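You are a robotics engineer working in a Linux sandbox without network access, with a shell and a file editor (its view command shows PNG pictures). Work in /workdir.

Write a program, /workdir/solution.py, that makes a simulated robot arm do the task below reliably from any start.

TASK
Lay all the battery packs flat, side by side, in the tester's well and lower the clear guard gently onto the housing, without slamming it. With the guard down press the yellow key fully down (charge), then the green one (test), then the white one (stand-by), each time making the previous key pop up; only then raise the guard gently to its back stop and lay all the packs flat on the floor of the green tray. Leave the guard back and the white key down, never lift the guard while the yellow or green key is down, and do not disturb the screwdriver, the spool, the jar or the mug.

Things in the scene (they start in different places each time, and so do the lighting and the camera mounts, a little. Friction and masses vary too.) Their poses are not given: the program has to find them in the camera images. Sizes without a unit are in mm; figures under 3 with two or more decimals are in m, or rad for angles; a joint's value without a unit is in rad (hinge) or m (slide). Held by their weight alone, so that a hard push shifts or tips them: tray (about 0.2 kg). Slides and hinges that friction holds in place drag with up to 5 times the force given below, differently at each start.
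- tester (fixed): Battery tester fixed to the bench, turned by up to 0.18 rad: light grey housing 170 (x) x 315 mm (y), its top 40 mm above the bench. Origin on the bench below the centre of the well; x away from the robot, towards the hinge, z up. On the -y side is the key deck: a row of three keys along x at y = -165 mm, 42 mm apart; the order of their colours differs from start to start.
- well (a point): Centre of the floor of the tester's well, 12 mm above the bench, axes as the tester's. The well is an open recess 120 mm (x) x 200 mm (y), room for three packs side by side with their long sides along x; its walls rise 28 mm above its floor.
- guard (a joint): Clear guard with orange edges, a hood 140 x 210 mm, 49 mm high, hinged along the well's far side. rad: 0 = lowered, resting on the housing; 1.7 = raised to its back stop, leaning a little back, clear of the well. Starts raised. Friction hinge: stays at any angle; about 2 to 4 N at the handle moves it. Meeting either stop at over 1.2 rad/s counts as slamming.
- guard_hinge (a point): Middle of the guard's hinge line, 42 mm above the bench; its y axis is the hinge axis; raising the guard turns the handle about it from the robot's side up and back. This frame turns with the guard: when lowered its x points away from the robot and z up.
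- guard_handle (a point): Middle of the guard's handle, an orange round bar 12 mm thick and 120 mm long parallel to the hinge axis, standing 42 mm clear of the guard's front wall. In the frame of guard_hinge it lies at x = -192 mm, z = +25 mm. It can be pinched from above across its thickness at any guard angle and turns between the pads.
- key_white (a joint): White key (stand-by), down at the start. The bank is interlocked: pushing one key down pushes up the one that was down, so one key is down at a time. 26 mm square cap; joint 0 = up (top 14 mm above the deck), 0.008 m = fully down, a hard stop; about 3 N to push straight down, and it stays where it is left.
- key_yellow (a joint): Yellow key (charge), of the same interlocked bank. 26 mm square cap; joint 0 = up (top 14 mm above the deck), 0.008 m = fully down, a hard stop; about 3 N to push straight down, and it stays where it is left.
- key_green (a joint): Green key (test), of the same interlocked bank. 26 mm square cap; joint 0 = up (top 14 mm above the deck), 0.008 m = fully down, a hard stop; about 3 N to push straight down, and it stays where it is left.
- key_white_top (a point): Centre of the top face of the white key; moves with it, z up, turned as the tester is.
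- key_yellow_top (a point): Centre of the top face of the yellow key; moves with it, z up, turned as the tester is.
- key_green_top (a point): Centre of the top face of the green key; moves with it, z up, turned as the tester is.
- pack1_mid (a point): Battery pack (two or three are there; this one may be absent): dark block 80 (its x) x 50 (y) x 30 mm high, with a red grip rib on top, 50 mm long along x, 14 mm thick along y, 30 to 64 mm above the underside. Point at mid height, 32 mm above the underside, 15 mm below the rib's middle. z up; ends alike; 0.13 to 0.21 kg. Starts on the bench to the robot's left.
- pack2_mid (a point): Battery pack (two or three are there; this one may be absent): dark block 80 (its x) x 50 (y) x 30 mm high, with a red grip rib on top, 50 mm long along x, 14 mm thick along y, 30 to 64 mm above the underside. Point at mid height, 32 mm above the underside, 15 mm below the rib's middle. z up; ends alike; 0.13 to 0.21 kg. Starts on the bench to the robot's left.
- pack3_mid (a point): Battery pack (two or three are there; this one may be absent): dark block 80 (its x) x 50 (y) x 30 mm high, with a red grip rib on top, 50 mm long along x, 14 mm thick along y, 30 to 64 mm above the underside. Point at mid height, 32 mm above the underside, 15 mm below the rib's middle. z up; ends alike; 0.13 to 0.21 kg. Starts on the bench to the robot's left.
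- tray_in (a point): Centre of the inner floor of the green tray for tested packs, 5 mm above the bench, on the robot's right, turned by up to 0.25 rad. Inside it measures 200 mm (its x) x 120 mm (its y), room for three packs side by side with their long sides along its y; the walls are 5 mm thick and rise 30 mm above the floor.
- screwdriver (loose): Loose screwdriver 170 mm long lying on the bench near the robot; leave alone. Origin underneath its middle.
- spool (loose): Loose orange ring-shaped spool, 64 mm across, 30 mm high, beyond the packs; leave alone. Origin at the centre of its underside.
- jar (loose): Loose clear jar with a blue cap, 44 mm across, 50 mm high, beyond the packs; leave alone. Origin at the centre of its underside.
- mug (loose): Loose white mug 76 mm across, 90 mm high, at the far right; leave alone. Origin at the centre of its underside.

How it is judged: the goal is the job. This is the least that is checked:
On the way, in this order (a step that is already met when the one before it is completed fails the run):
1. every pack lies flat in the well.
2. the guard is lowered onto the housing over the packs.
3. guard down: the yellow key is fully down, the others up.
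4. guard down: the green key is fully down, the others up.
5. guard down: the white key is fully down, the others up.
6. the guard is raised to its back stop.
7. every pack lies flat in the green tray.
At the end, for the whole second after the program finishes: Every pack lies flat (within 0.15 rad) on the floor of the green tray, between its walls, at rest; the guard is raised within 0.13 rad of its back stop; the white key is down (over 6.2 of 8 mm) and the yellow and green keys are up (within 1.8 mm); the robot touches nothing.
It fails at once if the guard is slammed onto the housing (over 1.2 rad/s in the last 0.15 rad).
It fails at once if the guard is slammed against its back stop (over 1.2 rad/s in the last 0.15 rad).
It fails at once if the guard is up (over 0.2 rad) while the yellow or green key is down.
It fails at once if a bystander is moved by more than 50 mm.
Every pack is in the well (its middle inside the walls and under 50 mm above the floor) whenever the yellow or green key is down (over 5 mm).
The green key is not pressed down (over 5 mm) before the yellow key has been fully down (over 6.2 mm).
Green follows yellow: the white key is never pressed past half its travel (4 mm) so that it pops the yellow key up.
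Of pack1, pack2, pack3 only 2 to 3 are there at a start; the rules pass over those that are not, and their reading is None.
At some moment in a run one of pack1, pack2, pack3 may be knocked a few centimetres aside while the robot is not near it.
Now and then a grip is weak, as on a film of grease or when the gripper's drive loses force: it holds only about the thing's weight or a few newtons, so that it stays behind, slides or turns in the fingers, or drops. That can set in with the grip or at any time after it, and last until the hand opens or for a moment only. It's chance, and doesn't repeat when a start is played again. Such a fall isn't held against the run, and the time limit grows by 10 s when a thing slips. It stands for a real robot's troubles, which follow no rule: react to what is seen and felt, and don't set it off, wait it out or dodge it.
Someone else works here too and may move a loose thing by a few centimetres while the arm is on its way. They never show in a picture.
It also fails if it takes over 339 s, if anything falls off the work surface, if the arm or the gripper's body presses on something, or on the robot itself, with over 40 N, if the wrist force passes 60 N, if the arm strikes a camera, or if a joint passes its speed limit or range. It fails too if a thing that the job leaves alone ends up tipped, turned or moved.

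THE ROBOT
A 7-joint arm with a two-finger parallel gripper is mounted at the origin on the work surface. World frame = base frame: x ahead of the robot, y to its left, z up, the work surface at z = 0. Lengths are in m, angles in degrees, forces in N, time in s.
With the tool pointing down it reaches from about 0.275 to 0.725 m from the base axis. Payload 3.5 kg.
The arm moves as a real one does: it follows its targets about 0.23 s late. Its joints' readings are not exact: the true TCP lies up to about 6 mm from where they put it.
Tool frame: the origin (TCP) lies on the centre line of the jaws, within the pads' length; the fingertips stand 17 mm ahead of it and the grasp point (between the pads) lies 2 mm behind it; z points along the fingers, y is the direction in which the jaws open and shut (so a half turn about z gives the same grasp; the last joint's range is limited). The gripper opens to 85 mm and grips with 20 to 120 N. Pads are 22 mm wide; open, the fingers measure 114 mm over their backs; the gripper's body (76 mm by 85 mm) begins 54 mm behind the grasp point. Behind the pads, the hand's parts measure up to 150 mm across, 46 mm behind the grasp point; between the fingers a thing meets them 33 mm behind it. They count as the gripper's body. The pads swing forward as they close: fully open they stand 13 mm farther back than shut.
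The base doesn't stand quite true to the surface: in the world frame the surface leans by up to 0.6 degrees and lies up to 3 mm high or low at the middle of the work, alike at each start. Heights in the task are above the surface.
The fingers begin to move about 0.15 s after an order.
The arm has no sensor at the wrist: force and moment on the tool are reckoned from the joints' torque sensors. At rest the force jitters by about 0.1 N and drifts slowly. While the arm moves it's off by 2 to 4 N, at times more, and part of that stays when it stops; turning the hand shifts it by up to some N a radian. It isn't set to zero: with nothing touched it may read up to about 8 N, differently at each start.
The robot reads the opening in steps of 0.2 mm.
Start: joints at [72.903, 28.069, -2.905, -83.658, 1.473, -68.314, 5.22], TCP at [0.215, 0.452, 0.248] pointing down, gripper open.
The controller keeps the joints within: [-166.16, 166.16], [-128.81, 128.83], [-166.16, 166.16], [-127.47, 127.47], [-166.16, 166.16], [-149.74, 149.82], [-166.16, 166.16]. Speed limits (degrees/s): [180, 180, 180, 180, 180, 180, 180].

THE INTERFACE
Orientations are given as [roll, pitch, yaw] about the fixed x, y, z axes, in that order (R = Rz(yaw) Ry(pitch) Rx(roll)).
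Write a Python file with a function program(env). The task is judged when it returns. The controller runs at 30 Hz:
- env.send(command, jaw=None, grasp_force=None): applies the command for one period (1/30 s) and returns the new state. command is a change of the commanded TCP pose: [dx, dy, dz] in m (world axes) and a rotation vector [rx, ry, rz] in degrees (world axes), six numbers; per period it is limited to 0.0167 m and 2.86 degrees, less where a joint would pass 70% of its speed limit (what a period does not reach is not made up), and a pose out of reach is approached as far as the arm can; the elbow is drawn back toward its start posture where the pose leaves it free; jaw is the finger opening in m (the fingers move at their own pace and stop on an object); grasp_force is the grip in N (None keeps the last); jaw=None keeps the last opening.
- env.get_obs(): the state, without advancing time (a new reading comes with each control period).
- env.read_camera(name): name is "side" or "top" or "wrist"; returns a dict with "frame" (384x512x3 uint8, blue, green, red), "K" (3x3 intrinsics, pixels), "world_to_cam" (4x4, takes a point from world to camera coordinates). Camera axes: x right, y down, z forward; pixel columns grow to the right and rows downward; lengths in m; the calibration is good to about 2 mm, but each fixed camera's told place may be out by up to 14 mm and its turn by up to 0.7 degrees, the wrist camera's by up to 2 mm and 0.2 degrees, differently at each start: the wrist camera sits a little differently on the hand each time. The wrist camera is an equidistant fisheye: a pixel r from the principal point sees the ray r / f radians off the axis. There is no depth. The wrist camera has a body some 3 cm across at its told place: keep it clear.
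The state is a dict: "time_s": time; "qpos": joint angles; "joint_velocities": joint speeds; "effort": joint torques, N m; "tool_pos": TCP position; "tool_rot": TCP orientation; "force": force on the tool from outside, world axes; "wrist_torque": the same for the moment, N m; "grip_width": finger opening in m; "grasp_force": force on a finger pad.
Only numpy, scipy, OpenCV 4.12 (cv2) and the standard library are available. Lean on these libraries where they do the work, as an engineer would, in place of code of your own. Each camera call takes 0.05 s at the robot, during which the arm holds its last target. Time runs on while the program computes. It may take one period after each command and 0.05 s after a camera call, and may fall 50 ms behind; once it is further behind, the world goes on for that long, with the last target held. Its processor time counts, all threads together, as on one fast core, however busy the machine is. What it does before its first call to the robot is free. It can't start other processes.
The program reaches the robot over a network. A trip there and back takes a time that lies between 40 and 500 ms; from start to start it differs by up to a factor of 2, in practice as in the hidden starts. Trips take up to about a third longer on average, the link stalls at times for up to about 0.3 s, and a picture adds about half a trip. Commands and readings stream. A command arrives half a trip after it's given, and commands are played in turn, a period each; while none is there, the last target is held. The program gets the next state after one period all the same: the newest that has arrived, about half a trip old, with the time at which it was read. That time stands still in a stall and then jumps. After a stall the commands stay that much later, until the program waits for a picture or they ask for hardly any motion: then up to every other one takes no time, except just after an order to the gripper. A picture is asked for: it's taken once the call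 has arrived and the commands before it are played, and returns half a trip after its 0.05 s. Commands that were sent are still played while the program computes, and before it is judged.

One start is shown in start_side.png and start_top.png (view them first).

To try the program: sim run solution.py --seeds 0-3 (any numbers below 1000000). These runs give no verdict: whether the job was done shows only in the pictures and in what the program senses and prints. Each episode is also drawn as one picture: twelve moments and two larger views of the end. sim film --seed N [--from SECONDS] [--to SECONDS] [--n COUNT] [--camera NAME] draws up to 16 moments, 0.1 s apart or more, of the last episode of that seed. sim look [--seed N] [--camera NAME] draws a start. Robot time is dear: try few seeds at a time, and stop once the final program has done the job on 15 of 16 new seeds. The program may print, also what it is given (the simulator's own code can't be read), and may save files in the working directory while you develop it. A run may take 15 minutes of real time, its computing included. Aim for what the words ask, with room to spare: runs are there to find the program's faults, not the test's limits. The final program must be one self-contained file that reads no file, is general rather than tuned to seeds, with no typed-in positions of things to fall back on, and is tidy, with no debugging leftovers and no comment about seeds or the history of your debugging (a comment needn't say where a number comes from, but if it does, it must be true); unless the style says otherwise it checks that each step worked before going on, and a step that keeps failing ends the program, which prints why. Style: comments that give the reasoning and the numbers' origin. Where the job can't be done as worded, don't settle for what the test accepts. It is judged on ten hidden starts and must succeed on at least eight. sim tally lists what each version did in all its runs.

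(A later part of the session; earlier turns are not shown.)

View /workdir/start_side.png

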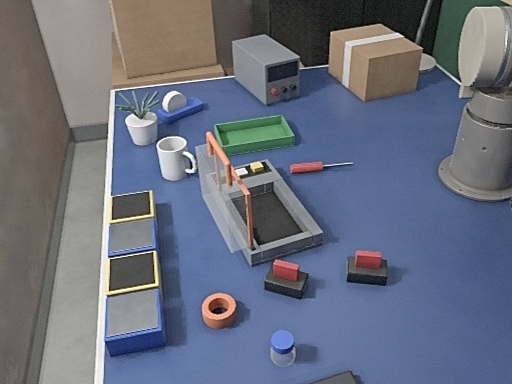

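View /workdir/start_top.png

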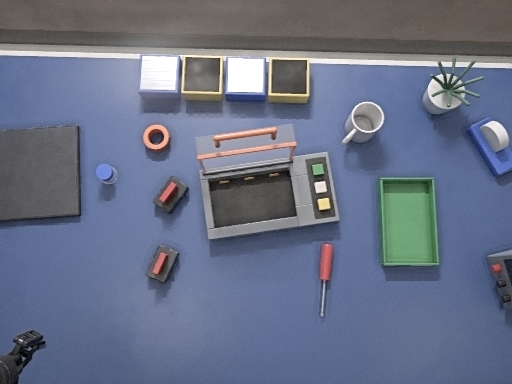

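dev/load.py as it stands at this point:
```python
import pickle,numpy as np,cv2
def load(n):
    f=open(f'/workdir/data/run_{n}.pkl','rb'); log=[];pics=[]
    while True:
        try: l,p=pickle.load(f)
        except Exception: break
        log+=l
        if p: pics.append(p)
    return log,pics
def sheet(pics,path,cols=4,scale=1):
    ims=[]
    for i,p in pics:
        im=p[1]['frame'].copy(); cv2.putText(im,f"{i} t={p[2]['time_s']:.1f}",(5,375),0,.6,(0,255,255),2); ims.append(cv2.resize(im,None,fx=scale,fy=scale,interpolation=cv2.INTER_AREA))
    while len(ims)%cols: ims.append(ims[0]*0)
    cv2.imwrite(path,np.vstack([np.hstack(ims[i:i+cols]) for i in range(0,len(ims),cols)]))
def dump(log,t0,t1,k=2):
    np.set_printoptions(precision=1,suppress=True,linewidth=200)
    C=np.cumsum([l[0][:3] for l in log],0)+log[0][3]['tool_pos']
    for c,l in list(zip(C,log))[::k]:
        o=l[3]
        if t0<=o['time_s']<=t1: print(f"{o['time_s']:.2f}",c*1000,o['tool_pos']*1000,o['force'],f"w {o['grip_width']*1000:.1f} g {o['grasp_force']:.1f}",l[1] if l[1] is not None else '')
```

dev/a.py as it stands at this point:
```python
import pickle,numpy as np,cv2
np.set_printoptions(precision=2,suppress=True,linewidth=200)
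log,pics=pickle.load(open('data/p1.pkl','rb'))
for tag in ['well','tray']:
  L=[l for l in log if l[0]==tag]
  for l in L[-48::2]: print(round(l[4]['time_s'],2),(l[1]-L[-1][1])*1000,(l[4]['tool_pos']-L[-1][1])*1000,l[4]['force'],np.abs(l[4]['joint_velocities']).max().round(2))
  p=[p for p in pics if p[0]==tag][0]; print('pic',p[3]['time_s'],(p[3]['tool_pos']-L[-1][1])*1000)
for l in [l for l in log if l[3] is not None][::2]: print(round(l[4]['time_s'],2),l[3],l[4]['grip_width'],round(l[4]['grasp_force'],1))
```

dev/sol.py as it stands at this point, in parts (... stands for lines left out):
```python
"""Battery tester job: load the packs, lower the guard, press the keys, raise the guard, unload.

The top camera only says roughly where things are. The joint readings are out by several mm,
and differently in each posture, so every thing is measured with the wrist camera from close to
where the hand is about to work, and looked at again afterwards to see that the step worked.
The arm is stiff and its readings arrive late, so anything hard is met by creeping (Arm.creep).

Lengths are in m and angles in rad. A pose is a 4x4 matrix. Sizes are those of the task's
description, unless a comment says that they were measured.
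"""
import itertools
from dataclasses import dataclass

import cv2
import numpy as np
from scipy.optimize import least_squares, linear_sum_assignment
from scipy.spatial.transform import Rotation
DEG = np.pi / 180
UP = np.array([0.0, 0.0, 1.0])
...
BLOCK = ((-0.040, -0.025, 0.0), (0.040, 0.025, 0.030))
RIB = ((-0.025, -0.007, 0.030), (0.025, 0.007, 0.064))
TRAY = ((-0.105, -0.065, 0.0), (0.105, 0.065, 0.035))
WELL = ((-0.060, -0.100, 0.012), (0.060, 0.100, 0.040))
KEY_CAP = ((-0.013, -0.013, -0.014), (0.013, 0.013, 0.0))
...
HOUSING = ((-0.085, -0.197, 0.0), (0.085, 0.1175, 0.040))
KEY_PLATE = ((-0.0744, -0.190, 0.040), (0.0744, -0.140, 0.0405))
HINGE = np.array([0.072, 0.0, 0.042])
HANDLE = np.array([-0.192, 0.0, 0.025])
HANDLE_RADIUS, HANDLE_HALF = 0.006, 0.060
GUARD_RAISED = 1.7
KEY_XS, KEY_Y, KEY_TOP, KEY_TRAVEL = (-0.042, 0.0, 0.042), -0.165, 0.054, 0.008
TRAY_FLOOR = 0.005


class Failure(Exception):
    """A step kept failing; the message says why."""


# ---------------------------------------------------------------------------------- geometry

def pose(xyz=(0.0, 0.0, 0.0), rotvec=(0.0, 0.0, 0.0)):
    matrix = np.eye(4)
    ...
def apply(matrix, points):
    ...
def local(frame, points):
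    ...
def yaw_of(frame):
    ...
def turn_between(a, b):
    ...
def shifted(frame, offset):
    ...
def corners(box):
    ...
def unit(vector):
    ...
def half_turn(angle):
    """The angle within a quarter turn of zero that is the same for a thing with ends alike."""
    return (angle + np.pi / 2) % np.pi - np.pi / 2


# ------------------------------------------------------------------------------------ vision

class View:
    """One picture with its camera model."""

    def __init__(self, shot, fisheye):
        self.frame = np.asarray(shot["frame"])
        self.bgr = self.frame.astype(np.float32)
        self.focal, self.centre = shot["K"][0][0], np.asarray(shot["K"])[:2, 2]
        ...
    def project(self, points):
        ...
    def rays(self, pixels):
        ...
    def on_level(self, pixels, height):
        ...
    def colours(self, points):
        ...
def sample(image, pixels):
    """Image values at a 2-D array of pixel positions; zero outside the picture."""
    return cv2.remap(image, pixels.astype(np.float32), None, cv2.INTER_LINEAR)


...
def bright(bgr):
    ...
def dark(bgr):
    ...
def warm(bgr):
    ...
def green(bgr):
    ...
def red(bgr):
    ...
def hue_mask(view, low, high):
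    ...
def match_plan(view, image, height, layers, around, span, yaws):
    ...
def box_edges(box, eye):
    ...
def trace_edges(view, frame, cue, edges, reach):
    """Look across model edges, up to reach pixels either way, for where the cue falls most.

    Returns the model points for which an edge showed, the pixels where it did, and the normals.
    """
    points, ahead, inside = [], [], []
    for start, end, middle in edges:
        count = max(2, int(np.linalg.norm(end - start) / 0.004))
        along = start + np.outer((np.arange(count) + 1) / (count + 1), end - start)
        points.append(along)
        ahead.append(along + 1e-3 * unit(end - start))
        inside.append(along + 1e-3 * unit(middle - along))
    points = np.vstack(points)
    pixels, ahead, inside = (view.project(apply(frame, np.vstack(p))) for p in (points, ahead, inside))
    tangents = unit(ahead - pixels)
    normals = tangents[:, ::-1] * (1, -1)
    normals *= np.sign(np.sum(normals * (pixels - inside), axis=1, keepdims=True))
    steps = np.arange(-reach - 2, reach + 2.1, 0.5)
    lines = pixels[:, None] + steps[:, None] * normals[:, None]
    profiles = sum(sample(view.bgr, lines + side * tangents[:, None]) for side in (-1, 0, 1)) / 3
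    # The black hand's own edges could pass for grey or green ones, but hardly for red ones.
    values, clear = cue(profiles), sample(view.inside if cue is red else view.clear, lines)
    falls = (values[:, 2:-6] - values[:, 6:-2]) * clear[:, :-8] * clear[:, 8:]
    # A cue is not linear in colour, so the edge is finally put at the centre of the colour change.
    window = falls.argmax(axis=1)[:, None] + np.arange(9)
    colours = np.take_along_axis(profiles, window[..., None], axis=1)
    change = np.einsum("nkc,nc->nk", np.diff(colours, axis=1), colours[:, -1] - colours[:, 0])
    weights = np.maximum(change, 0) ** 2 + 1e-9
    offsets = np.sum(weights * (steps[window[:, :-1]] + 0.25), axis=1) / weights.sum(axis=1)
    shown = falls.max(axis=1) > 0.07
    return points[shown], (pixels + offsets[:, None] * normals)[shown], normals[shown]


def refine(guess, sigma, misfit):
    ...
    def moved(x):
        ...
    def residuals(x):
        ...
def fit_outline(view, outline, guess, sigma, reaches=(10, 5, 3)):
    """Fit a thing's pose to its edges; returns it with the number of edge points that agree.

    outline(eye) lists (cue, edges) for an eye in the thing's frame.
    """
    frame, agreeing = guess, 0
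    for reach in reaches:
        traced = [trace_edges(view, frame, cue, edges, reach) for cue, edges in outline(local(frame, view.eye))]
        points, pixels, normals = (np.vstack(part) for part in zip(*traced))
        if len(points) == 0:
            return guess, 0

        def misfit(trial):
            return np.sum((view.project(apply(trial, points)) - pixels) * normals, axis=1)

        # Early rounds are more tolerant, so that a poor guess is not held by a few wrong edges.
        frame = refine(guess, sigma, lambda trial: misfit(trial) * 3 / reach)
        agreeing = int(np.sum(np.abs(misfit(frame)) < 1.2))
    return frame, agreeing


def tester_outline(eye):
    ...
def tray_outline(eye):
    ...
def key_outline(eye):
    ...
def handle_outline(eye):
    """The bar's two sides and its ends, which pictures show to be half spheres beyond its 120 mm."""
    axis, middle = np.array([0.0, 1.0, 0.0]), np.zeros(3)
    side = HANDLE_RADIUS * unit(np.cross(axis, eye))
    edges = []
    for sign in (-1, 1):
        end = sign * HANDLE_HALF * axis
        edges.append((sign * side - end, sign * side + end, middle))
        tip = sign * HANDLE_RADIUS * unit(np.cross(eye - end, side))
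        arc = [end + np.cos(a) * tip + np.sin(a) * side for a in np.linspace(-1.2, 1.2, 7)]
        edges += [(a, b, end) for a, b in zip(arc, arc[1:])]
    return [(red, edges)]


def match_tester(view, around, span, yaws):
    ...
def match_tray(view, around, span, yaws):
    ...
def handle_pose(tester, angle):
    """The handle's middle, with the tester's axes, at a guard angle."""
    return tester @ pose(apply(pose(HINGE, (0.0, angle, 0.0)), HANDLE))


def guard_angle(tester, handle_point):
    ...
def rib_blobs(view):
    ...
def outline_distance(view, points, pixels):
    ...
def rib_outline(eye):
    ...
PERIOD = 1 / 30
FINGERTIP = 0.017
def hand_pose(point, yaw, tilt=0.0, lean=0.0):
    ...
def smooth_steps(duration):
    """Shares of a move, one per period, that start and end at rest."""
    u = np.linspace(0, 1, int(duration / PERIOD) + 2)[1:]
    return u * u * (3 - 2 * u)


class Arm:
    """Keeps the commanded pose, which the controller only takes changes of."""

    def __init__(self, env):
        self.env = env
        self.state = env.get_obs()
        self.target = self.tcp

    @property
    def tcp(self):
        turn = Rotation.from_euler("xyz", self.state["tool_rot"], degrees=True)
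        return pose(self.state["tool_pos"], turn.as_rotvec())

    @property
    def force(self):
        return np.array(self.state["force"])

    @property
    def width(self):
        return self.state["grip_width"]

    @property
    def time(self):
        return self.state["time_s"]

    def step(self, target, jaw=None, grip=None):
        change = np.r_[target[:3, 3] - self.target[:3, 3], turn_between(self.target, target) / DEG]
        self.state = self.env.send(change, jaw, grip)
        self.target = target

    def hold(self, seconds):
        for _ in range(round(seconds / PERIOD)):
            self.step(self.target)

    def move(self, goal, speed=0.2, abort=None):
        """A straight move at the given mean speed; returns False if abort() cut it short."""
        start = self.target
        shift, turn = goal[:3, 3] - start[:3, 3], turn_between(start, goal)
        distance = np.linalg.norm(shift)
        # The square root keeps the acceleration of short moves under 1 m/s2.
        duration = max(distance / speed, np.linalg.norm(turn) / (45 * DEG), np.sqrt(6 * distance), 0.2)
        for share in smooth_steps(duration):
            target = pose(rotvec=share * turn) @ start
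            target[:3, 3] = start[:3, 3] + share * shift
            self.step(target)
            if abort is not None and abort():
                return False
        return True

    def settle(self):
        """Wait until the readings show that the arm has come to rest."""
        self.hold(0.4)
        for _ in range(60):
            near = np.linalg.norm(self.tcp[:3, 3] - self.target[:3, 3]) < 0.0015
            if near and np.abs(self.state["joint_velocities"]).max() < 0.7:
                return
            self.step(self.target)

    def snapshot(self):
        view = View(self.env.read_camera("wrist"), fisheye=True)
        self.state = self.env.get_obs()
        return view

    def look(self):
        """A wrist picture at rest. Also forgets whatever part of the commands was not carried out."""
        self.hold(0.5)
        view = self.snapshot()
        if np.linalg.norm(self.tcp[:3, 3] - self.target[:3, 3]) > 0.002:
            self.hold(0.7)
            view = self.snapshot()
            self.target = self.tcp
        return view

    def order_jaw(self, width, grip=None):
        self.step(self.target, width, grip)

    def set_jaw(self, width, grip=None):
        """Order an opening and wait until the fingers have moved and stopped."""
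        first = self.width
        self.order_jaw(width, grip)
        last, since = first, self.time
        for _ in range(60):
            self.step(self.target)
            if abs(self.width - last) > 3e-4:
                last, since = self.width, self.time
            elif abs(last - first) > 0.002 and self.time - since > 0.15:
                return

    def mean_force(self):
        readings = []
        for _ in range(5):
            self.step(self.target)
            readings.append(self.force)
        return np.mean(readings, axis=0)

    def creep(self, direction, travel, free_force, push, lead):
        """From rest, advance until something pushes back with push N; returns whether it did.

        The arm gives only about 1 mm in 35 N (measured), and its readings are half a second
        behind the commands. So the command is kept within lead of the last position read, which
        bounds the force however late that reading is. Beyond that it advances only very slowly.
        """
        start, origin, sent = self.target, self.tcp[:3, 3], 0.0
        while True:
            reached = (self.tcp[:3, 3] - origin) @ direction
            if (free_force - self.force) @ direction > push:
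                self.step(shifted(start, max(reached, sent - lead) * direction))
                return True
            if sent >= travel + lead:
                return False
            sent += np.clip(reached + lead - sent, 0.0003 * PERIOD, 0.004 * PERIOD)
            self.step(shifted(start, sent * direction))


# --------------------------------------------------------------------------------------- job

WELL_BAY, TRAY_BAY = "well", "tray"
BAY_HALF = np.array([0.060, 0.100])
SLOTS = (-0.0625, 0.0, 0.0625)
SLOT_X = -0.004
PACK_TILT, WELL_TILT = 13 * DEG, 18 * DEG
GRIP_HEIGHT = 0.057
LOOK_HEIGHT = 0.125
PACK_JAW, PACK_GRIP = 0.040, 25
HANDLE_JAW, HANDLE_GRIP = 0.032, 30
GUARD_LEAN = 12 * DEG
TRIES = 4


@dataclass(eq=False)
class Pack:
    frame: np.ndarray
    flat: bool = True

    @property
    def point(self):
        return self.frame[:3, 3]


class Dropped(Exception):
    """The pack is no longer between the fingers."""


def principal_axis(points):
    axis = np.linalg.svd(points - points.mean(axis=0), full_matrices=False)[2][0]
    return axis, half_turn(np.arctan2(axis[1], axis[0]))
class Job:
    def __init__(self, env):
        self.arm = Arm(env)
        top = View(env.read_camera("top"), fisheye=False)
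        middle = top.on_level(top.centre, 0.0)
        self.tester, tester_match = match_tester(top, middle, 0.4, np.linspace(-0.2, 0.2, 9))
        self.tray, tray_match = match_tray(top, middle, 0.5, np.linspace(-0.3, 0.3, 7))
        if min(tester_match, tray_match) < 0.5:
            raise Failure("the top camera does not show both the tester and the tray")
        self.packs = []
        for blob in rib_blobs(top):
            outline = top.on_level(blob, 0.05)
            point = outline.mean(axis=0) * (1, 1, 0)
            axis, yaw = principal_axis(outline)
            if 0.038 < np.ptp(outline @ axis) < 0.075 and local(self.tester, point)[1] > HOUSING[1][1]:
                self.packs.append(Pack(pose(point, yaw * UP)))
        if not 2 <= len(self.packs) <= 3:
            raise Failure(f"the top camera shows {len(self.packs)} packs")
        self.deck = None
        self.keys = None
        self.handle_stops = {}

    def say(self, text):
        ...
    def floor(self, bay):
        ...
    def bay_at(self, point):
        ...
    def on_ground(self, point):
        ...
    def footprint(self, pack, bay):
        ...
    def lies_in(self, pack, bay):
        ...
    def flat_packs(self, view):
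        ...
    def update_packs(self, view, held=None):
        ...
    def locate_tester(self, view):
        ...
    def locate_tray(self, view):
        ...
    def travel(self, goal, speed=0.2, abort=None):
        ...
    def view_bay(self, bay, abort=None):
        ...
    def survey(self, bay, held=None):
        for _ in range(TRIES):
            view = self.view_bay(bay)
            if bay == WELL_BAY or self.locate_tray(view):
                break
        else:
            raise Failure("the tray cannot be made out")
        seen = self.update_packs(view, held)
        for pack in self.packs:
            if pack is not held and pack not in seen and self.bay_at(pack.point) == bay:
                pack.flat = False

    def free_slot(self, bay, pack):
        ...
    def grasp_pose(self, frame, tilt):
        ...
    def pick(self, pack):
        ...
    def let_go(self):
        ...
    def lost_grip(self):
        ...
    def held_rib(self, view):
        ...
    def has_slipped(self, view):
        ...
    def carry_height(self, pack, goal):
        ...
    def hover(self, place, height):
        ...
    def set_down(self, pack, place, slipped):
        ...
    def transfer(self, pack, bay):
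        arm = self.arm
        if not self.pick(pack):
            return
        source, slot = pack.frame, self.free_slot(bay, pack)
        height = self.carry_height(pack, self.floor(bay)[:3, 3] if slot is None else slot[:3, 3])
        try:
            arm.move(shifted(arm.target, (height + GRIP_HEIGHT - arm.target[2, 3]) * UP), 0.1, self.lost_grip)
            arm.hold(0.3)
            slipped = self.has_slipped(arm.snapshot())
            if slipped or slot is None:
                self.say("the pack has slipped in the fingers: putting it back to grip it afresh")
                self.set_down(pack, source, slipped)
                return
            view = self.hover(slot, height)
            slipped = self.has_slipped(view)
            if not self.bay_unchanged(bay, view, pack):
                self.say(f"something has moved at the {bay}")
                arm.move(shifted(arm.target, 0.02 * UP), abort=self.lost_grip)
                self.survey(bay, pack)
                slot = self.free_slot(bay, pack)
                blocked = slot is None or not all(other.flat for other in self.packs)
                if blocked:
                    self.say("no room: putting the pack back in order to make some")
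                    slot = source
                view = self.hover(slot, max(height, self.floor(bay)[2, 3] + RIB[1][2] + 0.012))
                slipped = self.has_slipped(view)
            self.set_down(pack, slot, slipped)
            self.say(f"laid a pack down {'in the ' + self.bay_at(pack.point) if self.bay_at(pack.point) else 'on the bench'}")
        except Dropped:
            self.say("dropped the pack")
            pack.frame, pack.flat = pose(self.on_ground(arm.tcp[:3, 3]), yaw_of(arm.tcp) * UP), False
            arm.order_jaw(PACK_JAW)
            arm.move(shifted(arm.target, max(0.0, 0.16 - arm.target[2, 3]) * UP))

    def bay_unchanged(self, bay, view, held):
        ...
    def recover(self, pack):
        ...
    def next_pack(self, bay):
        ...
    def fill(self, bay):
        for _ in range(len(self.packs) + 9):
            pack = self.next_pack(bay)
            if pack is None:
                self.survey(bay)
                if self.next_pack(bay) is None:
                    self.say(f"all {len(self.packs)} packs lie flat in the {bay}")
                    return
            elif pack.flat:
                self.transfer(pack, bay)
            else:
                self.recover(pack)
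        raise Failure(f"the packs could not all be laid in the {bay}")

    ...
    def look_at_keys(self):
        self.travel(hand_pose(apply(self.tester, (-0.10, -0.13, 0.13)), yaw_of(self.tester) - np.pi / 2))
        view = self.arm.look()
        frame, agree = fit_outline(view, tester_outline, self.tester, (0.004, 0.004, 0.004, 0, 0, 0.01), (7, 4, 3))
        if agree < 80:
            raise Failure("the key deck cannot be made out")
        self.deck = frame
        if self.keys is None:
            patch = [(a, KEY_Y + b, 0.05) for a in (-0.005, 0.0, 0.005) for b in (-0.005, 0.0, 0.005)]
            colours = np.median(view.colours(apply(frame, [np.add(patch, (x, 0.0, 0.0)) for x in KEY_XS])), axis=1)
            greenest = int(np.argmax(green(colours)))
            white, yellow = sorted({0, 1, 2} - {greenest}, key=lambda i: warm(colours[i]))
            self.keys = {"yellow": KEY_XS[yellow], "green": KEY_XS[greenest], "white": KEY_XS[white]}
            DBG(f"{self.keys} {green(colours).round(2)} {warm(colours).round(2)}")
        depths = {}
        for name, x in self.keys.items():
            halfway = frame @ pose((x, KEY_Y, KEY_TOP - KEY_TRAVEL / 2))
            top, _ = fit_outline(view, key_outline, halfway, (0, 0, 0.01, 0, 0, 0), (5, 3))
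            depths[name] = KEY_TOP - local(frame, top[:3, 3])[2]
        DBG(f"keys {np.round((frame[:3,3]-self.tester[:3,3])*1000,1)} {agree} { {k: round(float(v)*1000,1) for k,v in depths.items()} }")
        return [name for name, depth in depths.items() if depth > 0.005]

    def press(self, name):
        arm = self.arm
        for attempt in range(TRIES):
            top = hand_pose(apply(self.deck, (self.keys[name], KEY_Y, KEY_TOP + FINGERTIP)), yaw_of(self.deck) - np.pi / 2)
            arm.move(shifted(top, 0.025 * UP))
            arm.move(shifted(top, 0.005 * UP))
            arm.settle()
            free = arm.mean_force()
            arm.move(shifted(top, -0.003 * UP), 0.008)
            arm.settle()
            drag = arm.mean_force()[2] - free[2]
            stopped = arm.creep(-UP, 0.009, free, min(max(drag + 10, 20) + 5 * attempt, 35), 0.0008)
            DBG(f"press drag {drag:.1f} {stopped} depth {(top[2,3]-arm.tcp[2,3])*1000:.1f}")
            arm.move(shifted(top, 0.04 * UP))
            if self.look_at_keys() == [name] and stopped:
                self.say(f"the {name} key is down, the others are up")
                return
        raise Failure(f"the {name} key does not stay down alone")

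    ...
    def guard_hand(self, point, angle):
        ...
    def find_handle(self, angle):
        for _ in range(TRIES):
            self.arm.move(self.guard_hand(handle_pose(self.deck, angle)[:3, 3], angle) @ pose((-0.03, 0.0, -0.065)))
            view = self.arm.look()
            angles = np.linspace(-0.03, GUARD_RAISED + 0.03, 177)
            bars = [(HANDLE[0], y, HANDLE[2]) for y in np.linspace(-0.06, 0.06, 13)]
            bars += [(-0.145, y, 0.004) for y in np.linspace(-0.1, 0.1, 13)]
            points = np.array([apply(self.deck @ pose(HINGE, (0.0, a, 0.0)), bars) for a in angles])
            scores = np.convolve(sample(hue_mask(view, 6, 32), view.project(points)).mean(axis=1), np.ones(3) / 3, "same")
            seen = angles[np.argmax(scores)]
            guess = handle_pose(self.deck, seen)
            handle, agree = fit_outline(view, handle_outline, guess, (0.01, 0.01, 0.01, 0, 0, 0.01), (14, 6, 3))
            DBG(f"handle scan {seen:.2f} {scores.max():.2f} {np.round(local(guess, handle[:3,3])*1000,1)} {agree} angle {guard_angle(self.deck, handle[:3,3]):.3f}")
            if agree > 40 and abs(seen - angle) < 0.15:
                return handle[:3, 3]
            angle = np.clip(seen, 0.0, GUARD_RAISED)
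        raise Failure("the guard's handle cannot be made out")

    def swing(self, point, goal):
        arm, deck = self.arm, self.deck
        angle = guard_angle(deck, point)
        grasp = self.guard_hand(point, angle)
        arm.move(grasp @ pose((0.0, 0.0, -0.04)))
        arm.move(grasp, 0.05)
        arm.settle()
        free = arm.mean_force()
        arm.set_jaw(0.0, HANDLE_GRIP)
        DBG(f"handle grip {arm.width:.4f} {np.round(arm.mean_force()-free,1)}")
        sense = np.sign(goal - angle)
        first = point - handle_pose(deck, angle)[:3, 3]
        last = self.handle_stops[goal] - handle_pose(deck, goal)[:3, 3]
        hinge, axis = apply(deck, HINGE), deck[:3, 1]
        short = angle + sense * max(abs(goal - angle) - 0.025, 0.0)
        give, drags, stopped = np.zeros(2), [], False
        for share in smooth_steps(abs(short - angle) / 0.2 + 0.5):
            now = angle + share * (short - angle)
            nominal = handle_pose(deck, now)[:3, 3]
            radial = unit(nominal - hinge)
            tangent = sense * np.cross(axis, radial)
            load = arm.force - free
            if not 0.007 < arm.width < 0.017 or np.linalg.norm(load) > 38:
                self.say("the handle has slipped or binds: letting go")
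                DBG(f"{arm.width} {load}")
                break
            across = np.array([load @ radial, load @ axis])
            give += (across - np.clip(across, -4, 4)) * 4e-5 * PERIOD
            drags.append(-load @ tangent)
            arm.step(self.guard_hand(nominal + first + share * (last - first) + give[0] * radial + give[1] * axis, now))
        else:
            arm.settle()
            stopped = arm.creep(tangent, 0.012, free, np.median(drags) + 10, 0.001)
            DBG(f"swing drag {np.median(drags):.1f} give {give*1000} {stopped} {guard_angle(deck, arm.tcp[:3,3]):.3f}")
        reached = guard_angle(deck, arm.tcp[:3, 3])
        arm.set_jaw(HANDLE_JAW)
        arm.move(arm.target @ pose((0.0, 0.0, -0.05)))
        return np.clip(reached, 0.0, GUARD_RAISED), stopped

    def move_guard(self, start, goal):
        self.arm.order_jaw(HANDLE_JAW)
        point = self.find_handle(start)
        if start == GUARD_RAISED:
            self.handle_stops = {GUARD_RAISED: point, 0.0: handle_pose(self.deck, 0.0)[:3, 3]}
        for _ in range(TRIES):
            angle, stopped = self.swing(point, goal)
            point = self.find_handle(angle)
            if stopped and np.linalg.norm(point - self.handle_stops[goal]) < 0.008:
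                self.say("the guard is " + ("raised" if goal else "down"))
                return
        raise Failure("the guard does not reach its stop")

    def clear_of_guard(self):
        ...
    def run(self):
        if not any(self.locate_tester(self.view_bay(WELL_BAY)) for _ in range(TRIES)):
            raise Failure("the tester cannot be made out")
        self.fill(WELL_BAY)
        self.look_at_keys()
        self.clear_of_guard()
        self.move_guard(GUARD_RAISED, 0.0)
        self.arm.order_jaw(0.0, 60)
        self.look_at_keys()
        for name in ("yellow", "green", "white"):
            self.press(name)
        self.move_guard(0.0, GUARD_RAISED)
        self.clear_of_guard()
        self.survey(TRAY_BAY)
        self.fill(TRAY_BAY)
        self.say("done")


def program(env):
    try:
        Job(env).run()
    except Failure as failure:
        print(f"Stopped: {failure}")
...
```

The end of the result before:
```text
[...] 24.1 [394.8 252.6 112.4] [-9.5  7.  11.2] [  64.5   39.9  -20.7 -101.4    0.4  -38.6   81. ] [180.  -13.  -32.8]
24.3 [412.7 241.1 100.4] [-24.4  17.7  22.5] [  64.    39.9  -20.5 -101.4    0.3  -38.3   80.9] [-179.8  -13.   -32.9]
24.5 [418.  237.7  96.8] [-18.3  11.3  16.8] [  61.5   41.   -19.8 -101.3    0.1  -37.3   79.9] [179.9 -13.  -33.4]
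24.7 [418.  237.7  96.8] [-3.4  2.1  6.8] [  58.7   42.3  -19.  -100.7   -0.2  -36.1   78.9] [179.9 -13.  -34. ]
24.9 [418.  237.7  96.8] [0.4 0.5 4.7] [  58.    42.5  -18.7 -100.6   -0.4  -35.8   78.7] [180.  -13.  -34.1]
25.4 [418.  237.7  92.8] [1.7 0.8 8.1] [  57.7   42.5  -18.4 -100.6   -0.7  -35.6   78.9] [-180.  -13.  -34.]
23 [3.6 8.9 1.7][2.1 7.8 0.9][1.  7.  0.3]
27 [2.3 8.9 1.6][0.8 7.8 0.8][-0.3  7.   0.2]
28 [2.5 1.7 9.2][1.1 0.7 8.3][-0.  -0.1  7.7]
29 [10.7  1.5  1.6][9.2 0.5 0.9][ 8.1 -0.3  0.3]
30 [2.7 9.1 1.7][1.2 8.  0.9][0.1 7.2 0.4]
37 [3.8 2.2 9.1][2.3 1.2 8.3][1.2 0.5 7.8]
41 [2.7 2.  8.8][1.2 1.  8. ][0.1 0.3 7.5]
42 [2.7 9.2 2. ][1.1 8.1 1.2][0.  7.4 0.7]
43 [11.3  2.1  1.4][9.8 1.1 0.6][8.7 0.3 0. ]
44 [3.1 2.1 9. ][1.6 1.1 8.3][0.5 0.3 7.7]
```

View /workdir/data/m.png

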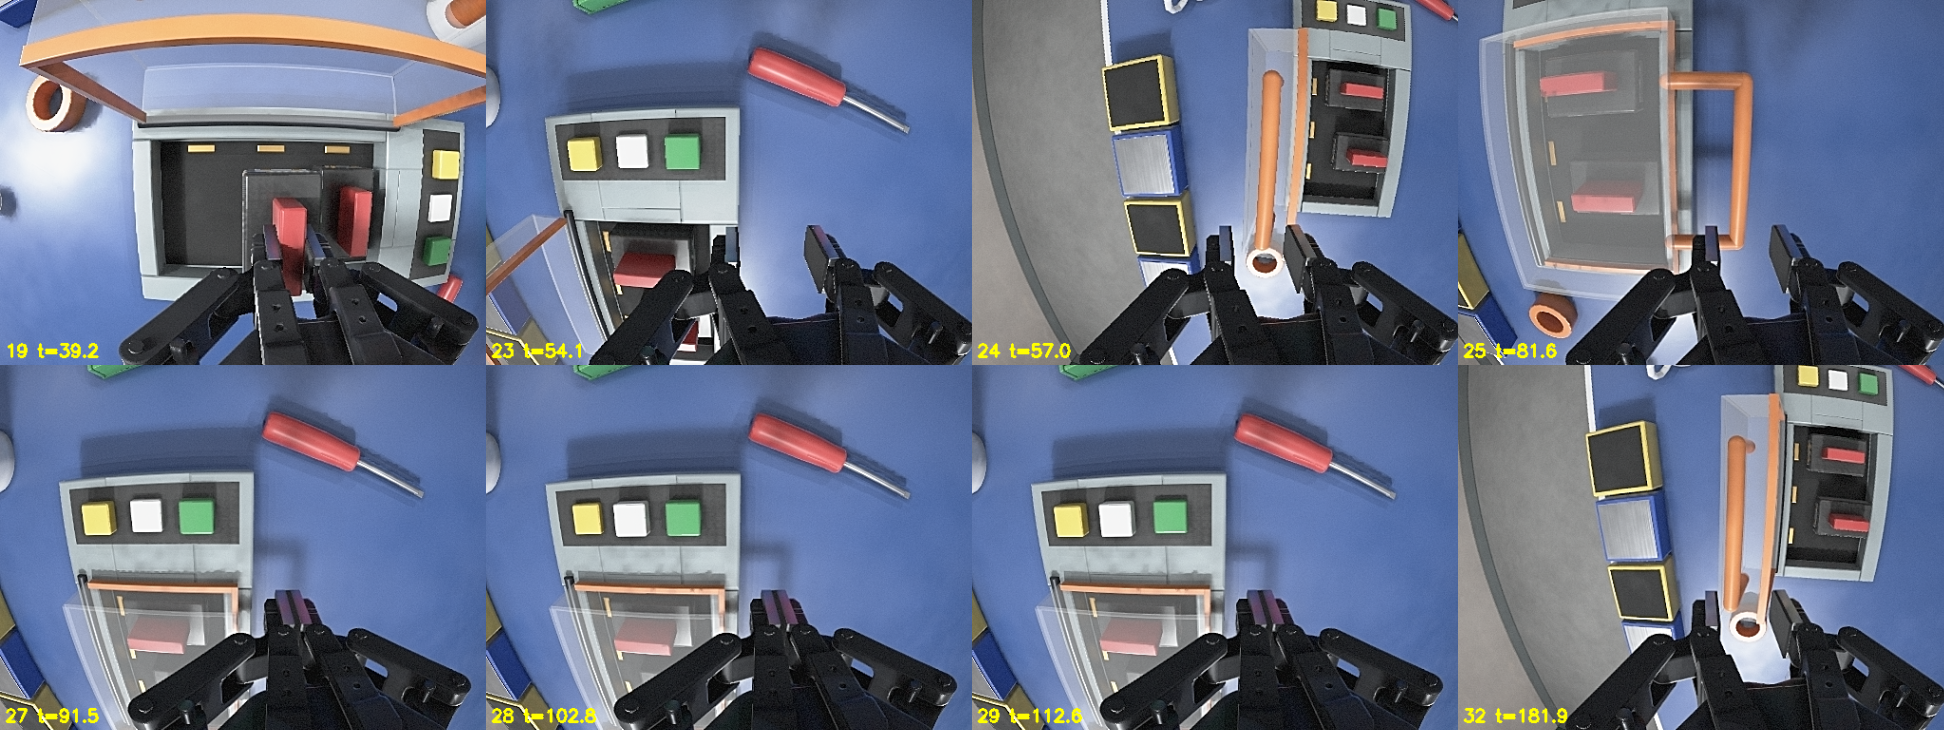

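```bash
cd /workdir; python3 - <<'E'
import sys; sys.path.insert(0,'/workdir/dev')
from load import *
import sol; from sol import *
log,pics=load(63503); log2,pics2=load(81885)
print([(i,round(p[2]['time_s'],1),round(p[2]['grip_width']*1000)) for i,p in enumerate(pics2)])
def crop(p,f=3): 
    v=View(p[1],True); m=hue_mask(v,-40,5); im=cv2.resize(v.frame[170:340,250:370],None,fx=f,fy=f,interpolation=cv2.INTER_CUBIC)
    im=(255*(im/255.)**.6).astype(np.uint8)
    cs,_=cv2.findContours(cv2.resize(m[170:340,250:370],None,fx=f,fy=f,interpolation=0),cv2.RETR_LIST,cv2.CHAIN_APPROX_NONE); cv2.drawContours(im,cs,-1,(0,255,0),1); return im
ih=[p for p in pics2 if 62<p[2]['time_s']<74 and p[2]['grip_width']<.02]
a=np.hstack([crop(p) for p in [pics[5],pics[6],pics[7],pics[8],pics[11]]]); b=np.hstack([crop(p) for p in (ih+[pics[17],pics[19]])[:5]])
cv2.imwrite('data/m.png',np.vstack([a,b]))
E
```

View /workdir/data/m.png

```text
[(0, 0.3, 85), (1, 4.0, 85), (2, 5.0, 85), (3, 7.2, 40), (4, 8.7, 40), (5, 10.9, 13), (6, 12.3, 13), (7, 15.2, 13), (8, 23.5, 40), (9, 25.0, 40), (10, 27.4, 14), (11, 28.8, 14), (12, 31.5, 14), (13, 33.5, 14), (14, 35.1, 14), (15, 44.4, 40), (16, 45.8, 40), (17, 48.1, 13), (18, 49.5, 13), (19, 52.4, 13), (20, 54.6, 13), (21, 58.1, 13), (22, 66.6, 40), (23, 68.0, 40), (24, 70.3, 13), (25, 71.6, 13), (26, 72.9, 13), (27, 75.0, 13), (28, 76.6, 13), (29, 86.5, 40), (30, 87.9, 40), (31, 90.2, 13), (32, 91.6, 13), (33, 94.6, 13), (34, 96.8, 13), (35, 98.5, 13), (36, 106.3, 40), (37, 109.3, 40), (38, 112.3, 32), (39, 138.2, 32), (40, 146.9, 32), (41, 148.8, 0), (42, 162.7, 0), (43, 174.4, 0), (44, 188.8, 0), (45, 190.8, 32), (46, 247.3, 32), (47, 296.2, 32)]
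```

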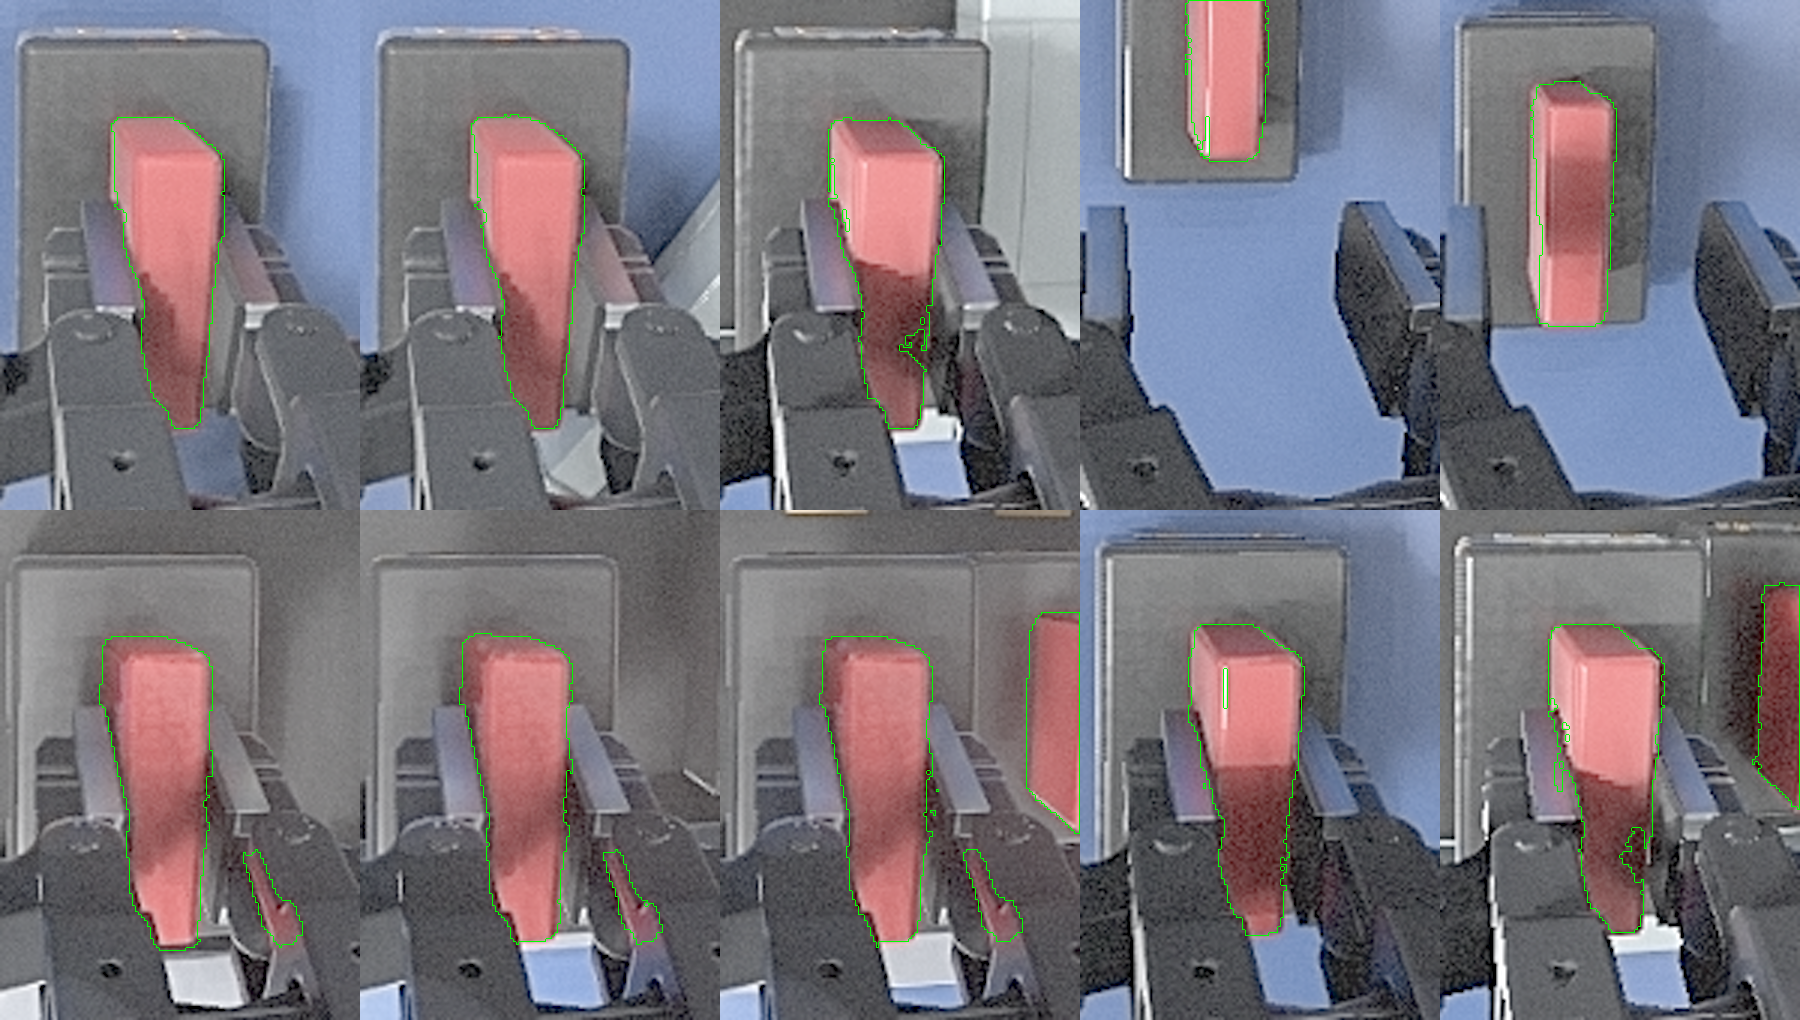

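```bash
cd /workdir; cat > dev/src.py <<'E'
"""Battery tester job: load the packs, lower the guard, press the keys, raise the guard, unload.

The top camera only says roughly where things are. The joint readings are out by several mm, and
differently in each posture, so each thing is measured with the wrist camera from close to where
the hand is about to work, and looked at again afterwards to see that the step worked. The arm is
stiff and its readings arrive late, so anything hard is met by creeping (Arm.creep).

Lengths are in m and angles in rad. A pose is a 4x4 matrix. Sizes are those of the task's
description, unless a comment says that they were measured.
"""
import itertools
from dataclasses import dataclass

import cv2
import numpy as np
from scipy.optimize import least_squares, linear_sum_assignment
from scipy.spatial.transform import Rotation

DEG = np.pi / 180
UP = np.array([0.0, 0.0, 1.0])

# A box is (low corner, high corner) in the frame of its thing. A pack's and the tray's origin is
# the middle of the underside, a key's is the middle of its top.
BLOCK = ((-0.040, -0.025, 0.0), (0.040, 0.025, 0.030))
RIB = ((-0.025, -0.007, 0.030), (0.025, 0.007, 0.064))
TRAY = ((-0.105, -0.065, 0.0), (0.105, 0.065, 0.035))
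TRAY_INSIDE = ((-0.100, -0.060, 0.005), (0.100, 0.060, 0.035))
WELL = ((-0.060, -0.100, 0.012), (0.060, 0.100, 0.040))
KEY_CAP = ((-0.013, -0.013, -0.014), (0.013, 0.013, 0.0))
KEY_XS, KEY_Y, KEY_TOP, KEY_TRAVEL = (-0.042, 0.0, 0.042), -0.165, 0.054, 0.008
# Measured in wrist pictures: how the housing lies about the well, the dark plate under the keys,
# the x of the hinge, and the guard's orange front edge in the hinge's frame.
HOUSING = ((-0.085, -0.197, 0.0), (0.085, 0.1175, 0.040))
KEY_PLATE = ((-0.0744, -0.190, 0.040), (0.0744, -0.140, 0.0405))
HINGE = np.array([0.072, 0.0, 0.042])
GUARD_FRONT = np.array([-0.145, 0.0, 0.004])
HANDLE, HANDLE_RADIUS, HANDLE_HALF = np.array([-0.192, 0.0, 0.025]), 0.006, 0.060
GUARD_RAISED = 1.7
# The room that the raised guard and its handle take up, with a margin.
RAISED_GUARD = ((0.070, -0.112, 0.040), (0.150, 0.112, 0.240))

# Hues in degrees. In pictures the ribs end at about 3 and the guard's orange begins at about 9.
RED_HUES, ORANGE_HUES = (-40, 5), (6, 32)


class Failure(Exception):
    """A step kept failing; the message says why."""


class Dropped(Exception):
    """The pack is no longer between the fingers."""


# ---------------------------------------------------------------------------------- geometry

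def pose(xyz=(0.0, 0.0, 0.0), rotvec=(0.0, 0.0, 0.0)):
    matrix = np.eye(4)
    matrix[:3, :3] = cv2.Rodrigues(np.array(rotvec, float))[0]
    matrix[:3, 3] = xyz
    return matrix


def apply(frame, points):
    """Points of the frame, in the world."""
    return np.asarray(points, float) @ frame[:3, :3].T + frame[:3, 3]


def local(frame, points):
    """Points of the world, in the frame."""
    return (np.asarray(points, float) - frame[:3, 3]) @ frame[:3, :3]


def yaw_of(frame):
    return np.arctan2(frame[1, 0], frame[0, 0])


def turn_between(a, b):
    """The rotation vector, in world axes, that takes pose a's orientation to pose b's."""
    return Rotation.from_matrix(b[:3, :3] @ a[:3, :3].T).as_rotvec()


def between(a, b, shares):
    """Poses on the straight way from a to b."""
    poses = np.tile(np.eye(4), (len(shares), 1, 1))
    poses[:, :3, :3] = Rotation.from_rotvec(np.outer(shares, turn_between(a, b))).as_matrix() @ a[:3, :3]
    poses[:, :3, 3] = a[:3, 3] + np.outer(shares, b[:3, 3] - a[:3, 3])
    return poses


def shifted(frame, offset):
    return pose(offset) @ frame


def at_height(frame, height):
    return shifted(frame, (height - frame[2, 3]) * UP)


def unit(vector):
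    return vector / (np.linalg.norm(vector, axis=-1, keepdims=True) + 1e-12)


def half_turn(angle):
    """The angle within a quarter turn of zero that means the same for a thing with ends alike."""
    return (angle + np.pi / 2) % np.pi - np.pi / 2


def long_axis(points):
    """The direction in which a level outline is longest, and that direction's yaw."""
    axis = np.linalg.svd(points - points.mean(axis=0), full_matrices=False)[2][0]
    return axis, half_turn(np.arctan2(axis[1], axis[0]))


def corners(box):
    return np.array(list(itertools.product(*zip(*box))))


def lattice(box, pitch):
    """Points that fill a box, no further apart than pitch."""
    axes = [np.linspace(low, high, int(abs(high - low) / pitch) + 2) for low, high in zip(*box)]
    return np.array(list(itertools.product(*axes)))


def trimmed(box, rim):
    """The box with rim taken off its sides."""
    return np.add(box, [(rim, rim, 0.0), (-rim, -rim, 0.0)])


def hollowed(outer, inner):
    """The floor and the four walls that are left when inner is cut out of outer."""
    boxes = []
    for axis, end in ((2, 0), (0, 0), (0, 1), (1, 0), (1, 1)):
        box = np.array(outer)
        box[1 - end, axis] = inner[end][axis]
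        boxes.append(box)
    return boxes


def box_distance(box, points):
    """How far points in the box's frame lie outside it; negative inside."""
    beyond = np.maximum(np.subtract(box[0], points), np.subtract(points, box[1]))
    return np.linalg.norm(np.maximum(beyond, 0), axis=-1) + np.minimum(beyond.max(axis=-1), 0)


def handle_pose(tester, angle):
    """The handle's middle, with the tester's axes, at a guard angle."""
    return tester @ pose(apply(pose(HINGE, (0.0, angle, 0.0)), HANDLE))


def guard_angle(tester, handle_point):
    x, _, z = local(tester, handle_point) - HINGE
    return np.arctan2(z, -x) - np.arctan2(HANDLE[2], -HANDLE[0])


# ------------------------------------------------------------------------------------ vision

class View:
    """One picture with its camera model."""

    # The hand stays inside this outline in the wrist picture (measured, with a margin).
    HAND = np.array([(70, 384), (105, 285), (175, 222), (425, 222), (512, 275), (512, 384)])

    def __init__(self, shot, wrist):
        self.bgr = np.asarray(shot["frame"], np.float32)
        self.focal, self.centre = shot["K"][0][0], np.asarray(shot["K"])[:2, 2]
        self.camera = np.linalg.inv(shot["world_to_cam"])
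        self.eye = self.camera[:3, 3]
        self.fisheye = wrist
        self.inside = np.ones(self.bgr.shape[:2], np.uint8)
        self.clear = cv2.fillPoly(self.inside.copy(), [self.HAND], 0) if wrist else self.inside

    def project(self, points):
        seen = local(self.camera, points)
        if not self.fisheye:
            return self.centre + self.focal * seen[..., :2] / seen[..., 2:]
        radius = np.linalg.norm(seen[..., :2], axis=-1, keepdims=True) + 1e-12
        return self.centre + self.focal * np.arctan2(radius, seen[..., 2:]) * seen[..., :2] / radius

    def rays(self, pixels):
        offset = (np.asarray(pixels, float) - self.centre) / self.focal
        radius = np.linalg.norm(offset, axis=-1, keepdims=True) + 1e-12
        angle = radius if self.fisheye else np.arctan(radius)
        seen = np.concatenate([offset / radius * np.sin(angle), np.cos(angle)], axis=-1)
        return seen @ self.camera[:3, :3].T

    def on_level(self, pixels, height):
        rays = self.rays(pixels)
        return self.eye + rays * (height - self.eye[2]) / rays[..., 2:]

    def mask(self, hues):
        """Coloured pixels in a range of hues, with the thin gaps that highlights leave closed."""
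        hue, saturation, value = cv2.split(cv2.cvtColor(cv2.GaussianBlur(self.bgr, (3, 3), 0), cv2.COLOR_BGR2HSV))
        found = ((hue - hues[0]) % 360 < hues[1] - hues[0]) & (saturation > 0.3) & (saturation * value > 18)
        return cv2.morphologyEx(found.astype(np.uint8), cv2.MORPH_CLOSE, np.ones((3, 3), np.uint8))

    def red_outlines(self, least, most):
        """Evenly spread pixels on the convex outline of each red patch whose area is in the range."""
        outlines = []
        for contour in cv2.findContours(self.mask(RED_HUES), cv2.RETR_EXTERNAL, cv2.CHAIN_APPROX_SIMPLE)[0]:
            if least < cv2.contourArea(contour) < most:
                hull = cv2.convexHull(contour)[:, 0]
                hull = np.vstack([hull, hull[:1]])
                way = np.r_[0, np.cumsum(np.linalg.norm(np.diff(hull, axis=0), axis=1))]
                stops = np.linspace(0, way[-1], 48, endpoint=False)
                outlines.append(np.stack([np.interp(stops, way, column) for column in hull.T], axis=1))
        return outlines


def sample(image, pixels):
    """Image values at a 2-D array of pixel positions; zero outside the picture."""
    return cv2.remap(image, pixels.astype(np.float32), None, cv2.INTER_LINEAR)


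# Cues: each is higher on its thing than around it. They are ratios or logarithms so that they
# hardly depend on the light; the added constants keep the noise of dark pixels down.

def bright(bgr):
    return 0.5 * np.log(bgr.max(axis=-1) + 20)


def dark(bgr):
    return -bright(bgr)


def warm(bgr):
    """Grey against the blue bench, or yellow against white."""
    return (bgr[..., 2] - bgr[..., 0]) / (bgr[..., 2] + bgr[..., 0] + 40)


def green(bgr):
    return 2 * (bgr[..., 1] - np.maximum(bgr[..., 0], bgr[..., 2])) / (bgr[..., 1] + 40)


def red(bgr):
    """Red or orange."""
    return (bgr[..., 2] - bgr[..., 1]) / (bgr[..., 2] + bgr[..., 1] + 40)


def match_plan(view, image, height, layers, around, span, yaws):
    """A thing's rough pose and its match (-1 to 1), from laying its plan over the rectified image.

    The plan is painted from layers of (box, value), the largest first, and lies at the given
    height. It is tried at each yaw, everywhere within span of the point around.
    """
    cell = 0.003
    low, high = trimmed(layers[0][0], -4 * cell)[:, :2]
    xs, ys = (np.arange(a, b, cell) for a, b in zip(low, high))
    plan = np.zeros((len(xs), len(ys)), np.float32)
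    for (first, last), value in layers:
        plan[np.ix_((xs > first[0]) & (xs < last[0]), (ys > first[1]) & (ys < last[1]))] = value
    xs, ys = (np.arange(a - span, b + span, cell) for a, b in zip(low, high))
    grid = np.stack(np.meshgrid(xs, ys, [height], indexing="ij"), axis=-1)[:, :, 0]
    found = []
    for yaw in yaws:
        frame = pose((around[0], around[1], 0.0), yaw * UP)
        pixels = view.project(apply(frame, grid))
        rectified, clear = sample(image, pixels), sample(view.clear, pixels) > 0
        rectified[~clear] = rectified[clear].mean()
        _, match, _, (column, row) = cv2.minMaxLoc(cv2.matchTemplate(rectified, plan, cv2.TM_CCOEFF_NORMED))
        found.append((frame @ pose((row * cell - span, column * cell - span, 0.0)), match))
    return max(found, key=lambda item: item[1])


def match_tester(view, around, span, yaws):
    """In the red channel the housing and the keys are lighter than the bench, the well darker."""
    layers = [(HOUSING, 1.0), (WELL, -0.5), (KEY_PLATE, 0.0)]
    layers += [(np.add(KEY_CAP, (x, KEY_Y, 0.0)), 1.0) for x in KEY_XS]
    return match_plan(view, np.log(view.bgr[..., 2] + 20), HOUSING[1][2], layers, around, span, yaws)


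def match_tray(view, around, span, yaws):
    """A little brightness is mixed in, as a normalised match is undefined on a uniform patch."""
    image = np.clip(green(view.bgr), -0.1, 0.3) + 0.02 * bright(view.bgr)
    return match_plan(view, image, TRAY[1][2], [(TRAY, 1.0)], around, span, yaws)


def box_edges(box, eye):
    """The edges (start, end, a point inside) that make up a box's outline as seen from eye."""
    box = np.array(box)
    faces_eye = np.array([eye < box[0], eye > box[1]])
    edges = []
    for first, second in ((1, 2), (2, 0), (0, 1)):
        for i, j in itertools.product((0, 1), repeat=2):
            if faces_eye[i, first] != faces_eye[j, second]:
                ends = box.copy()
                ends[:, first], ends[:, second] = box[i, first], box[j, second]
                edges.append((ends[0], ends[1], box.mean(axis=0)))
    return edges


def top_edges(box, eye):
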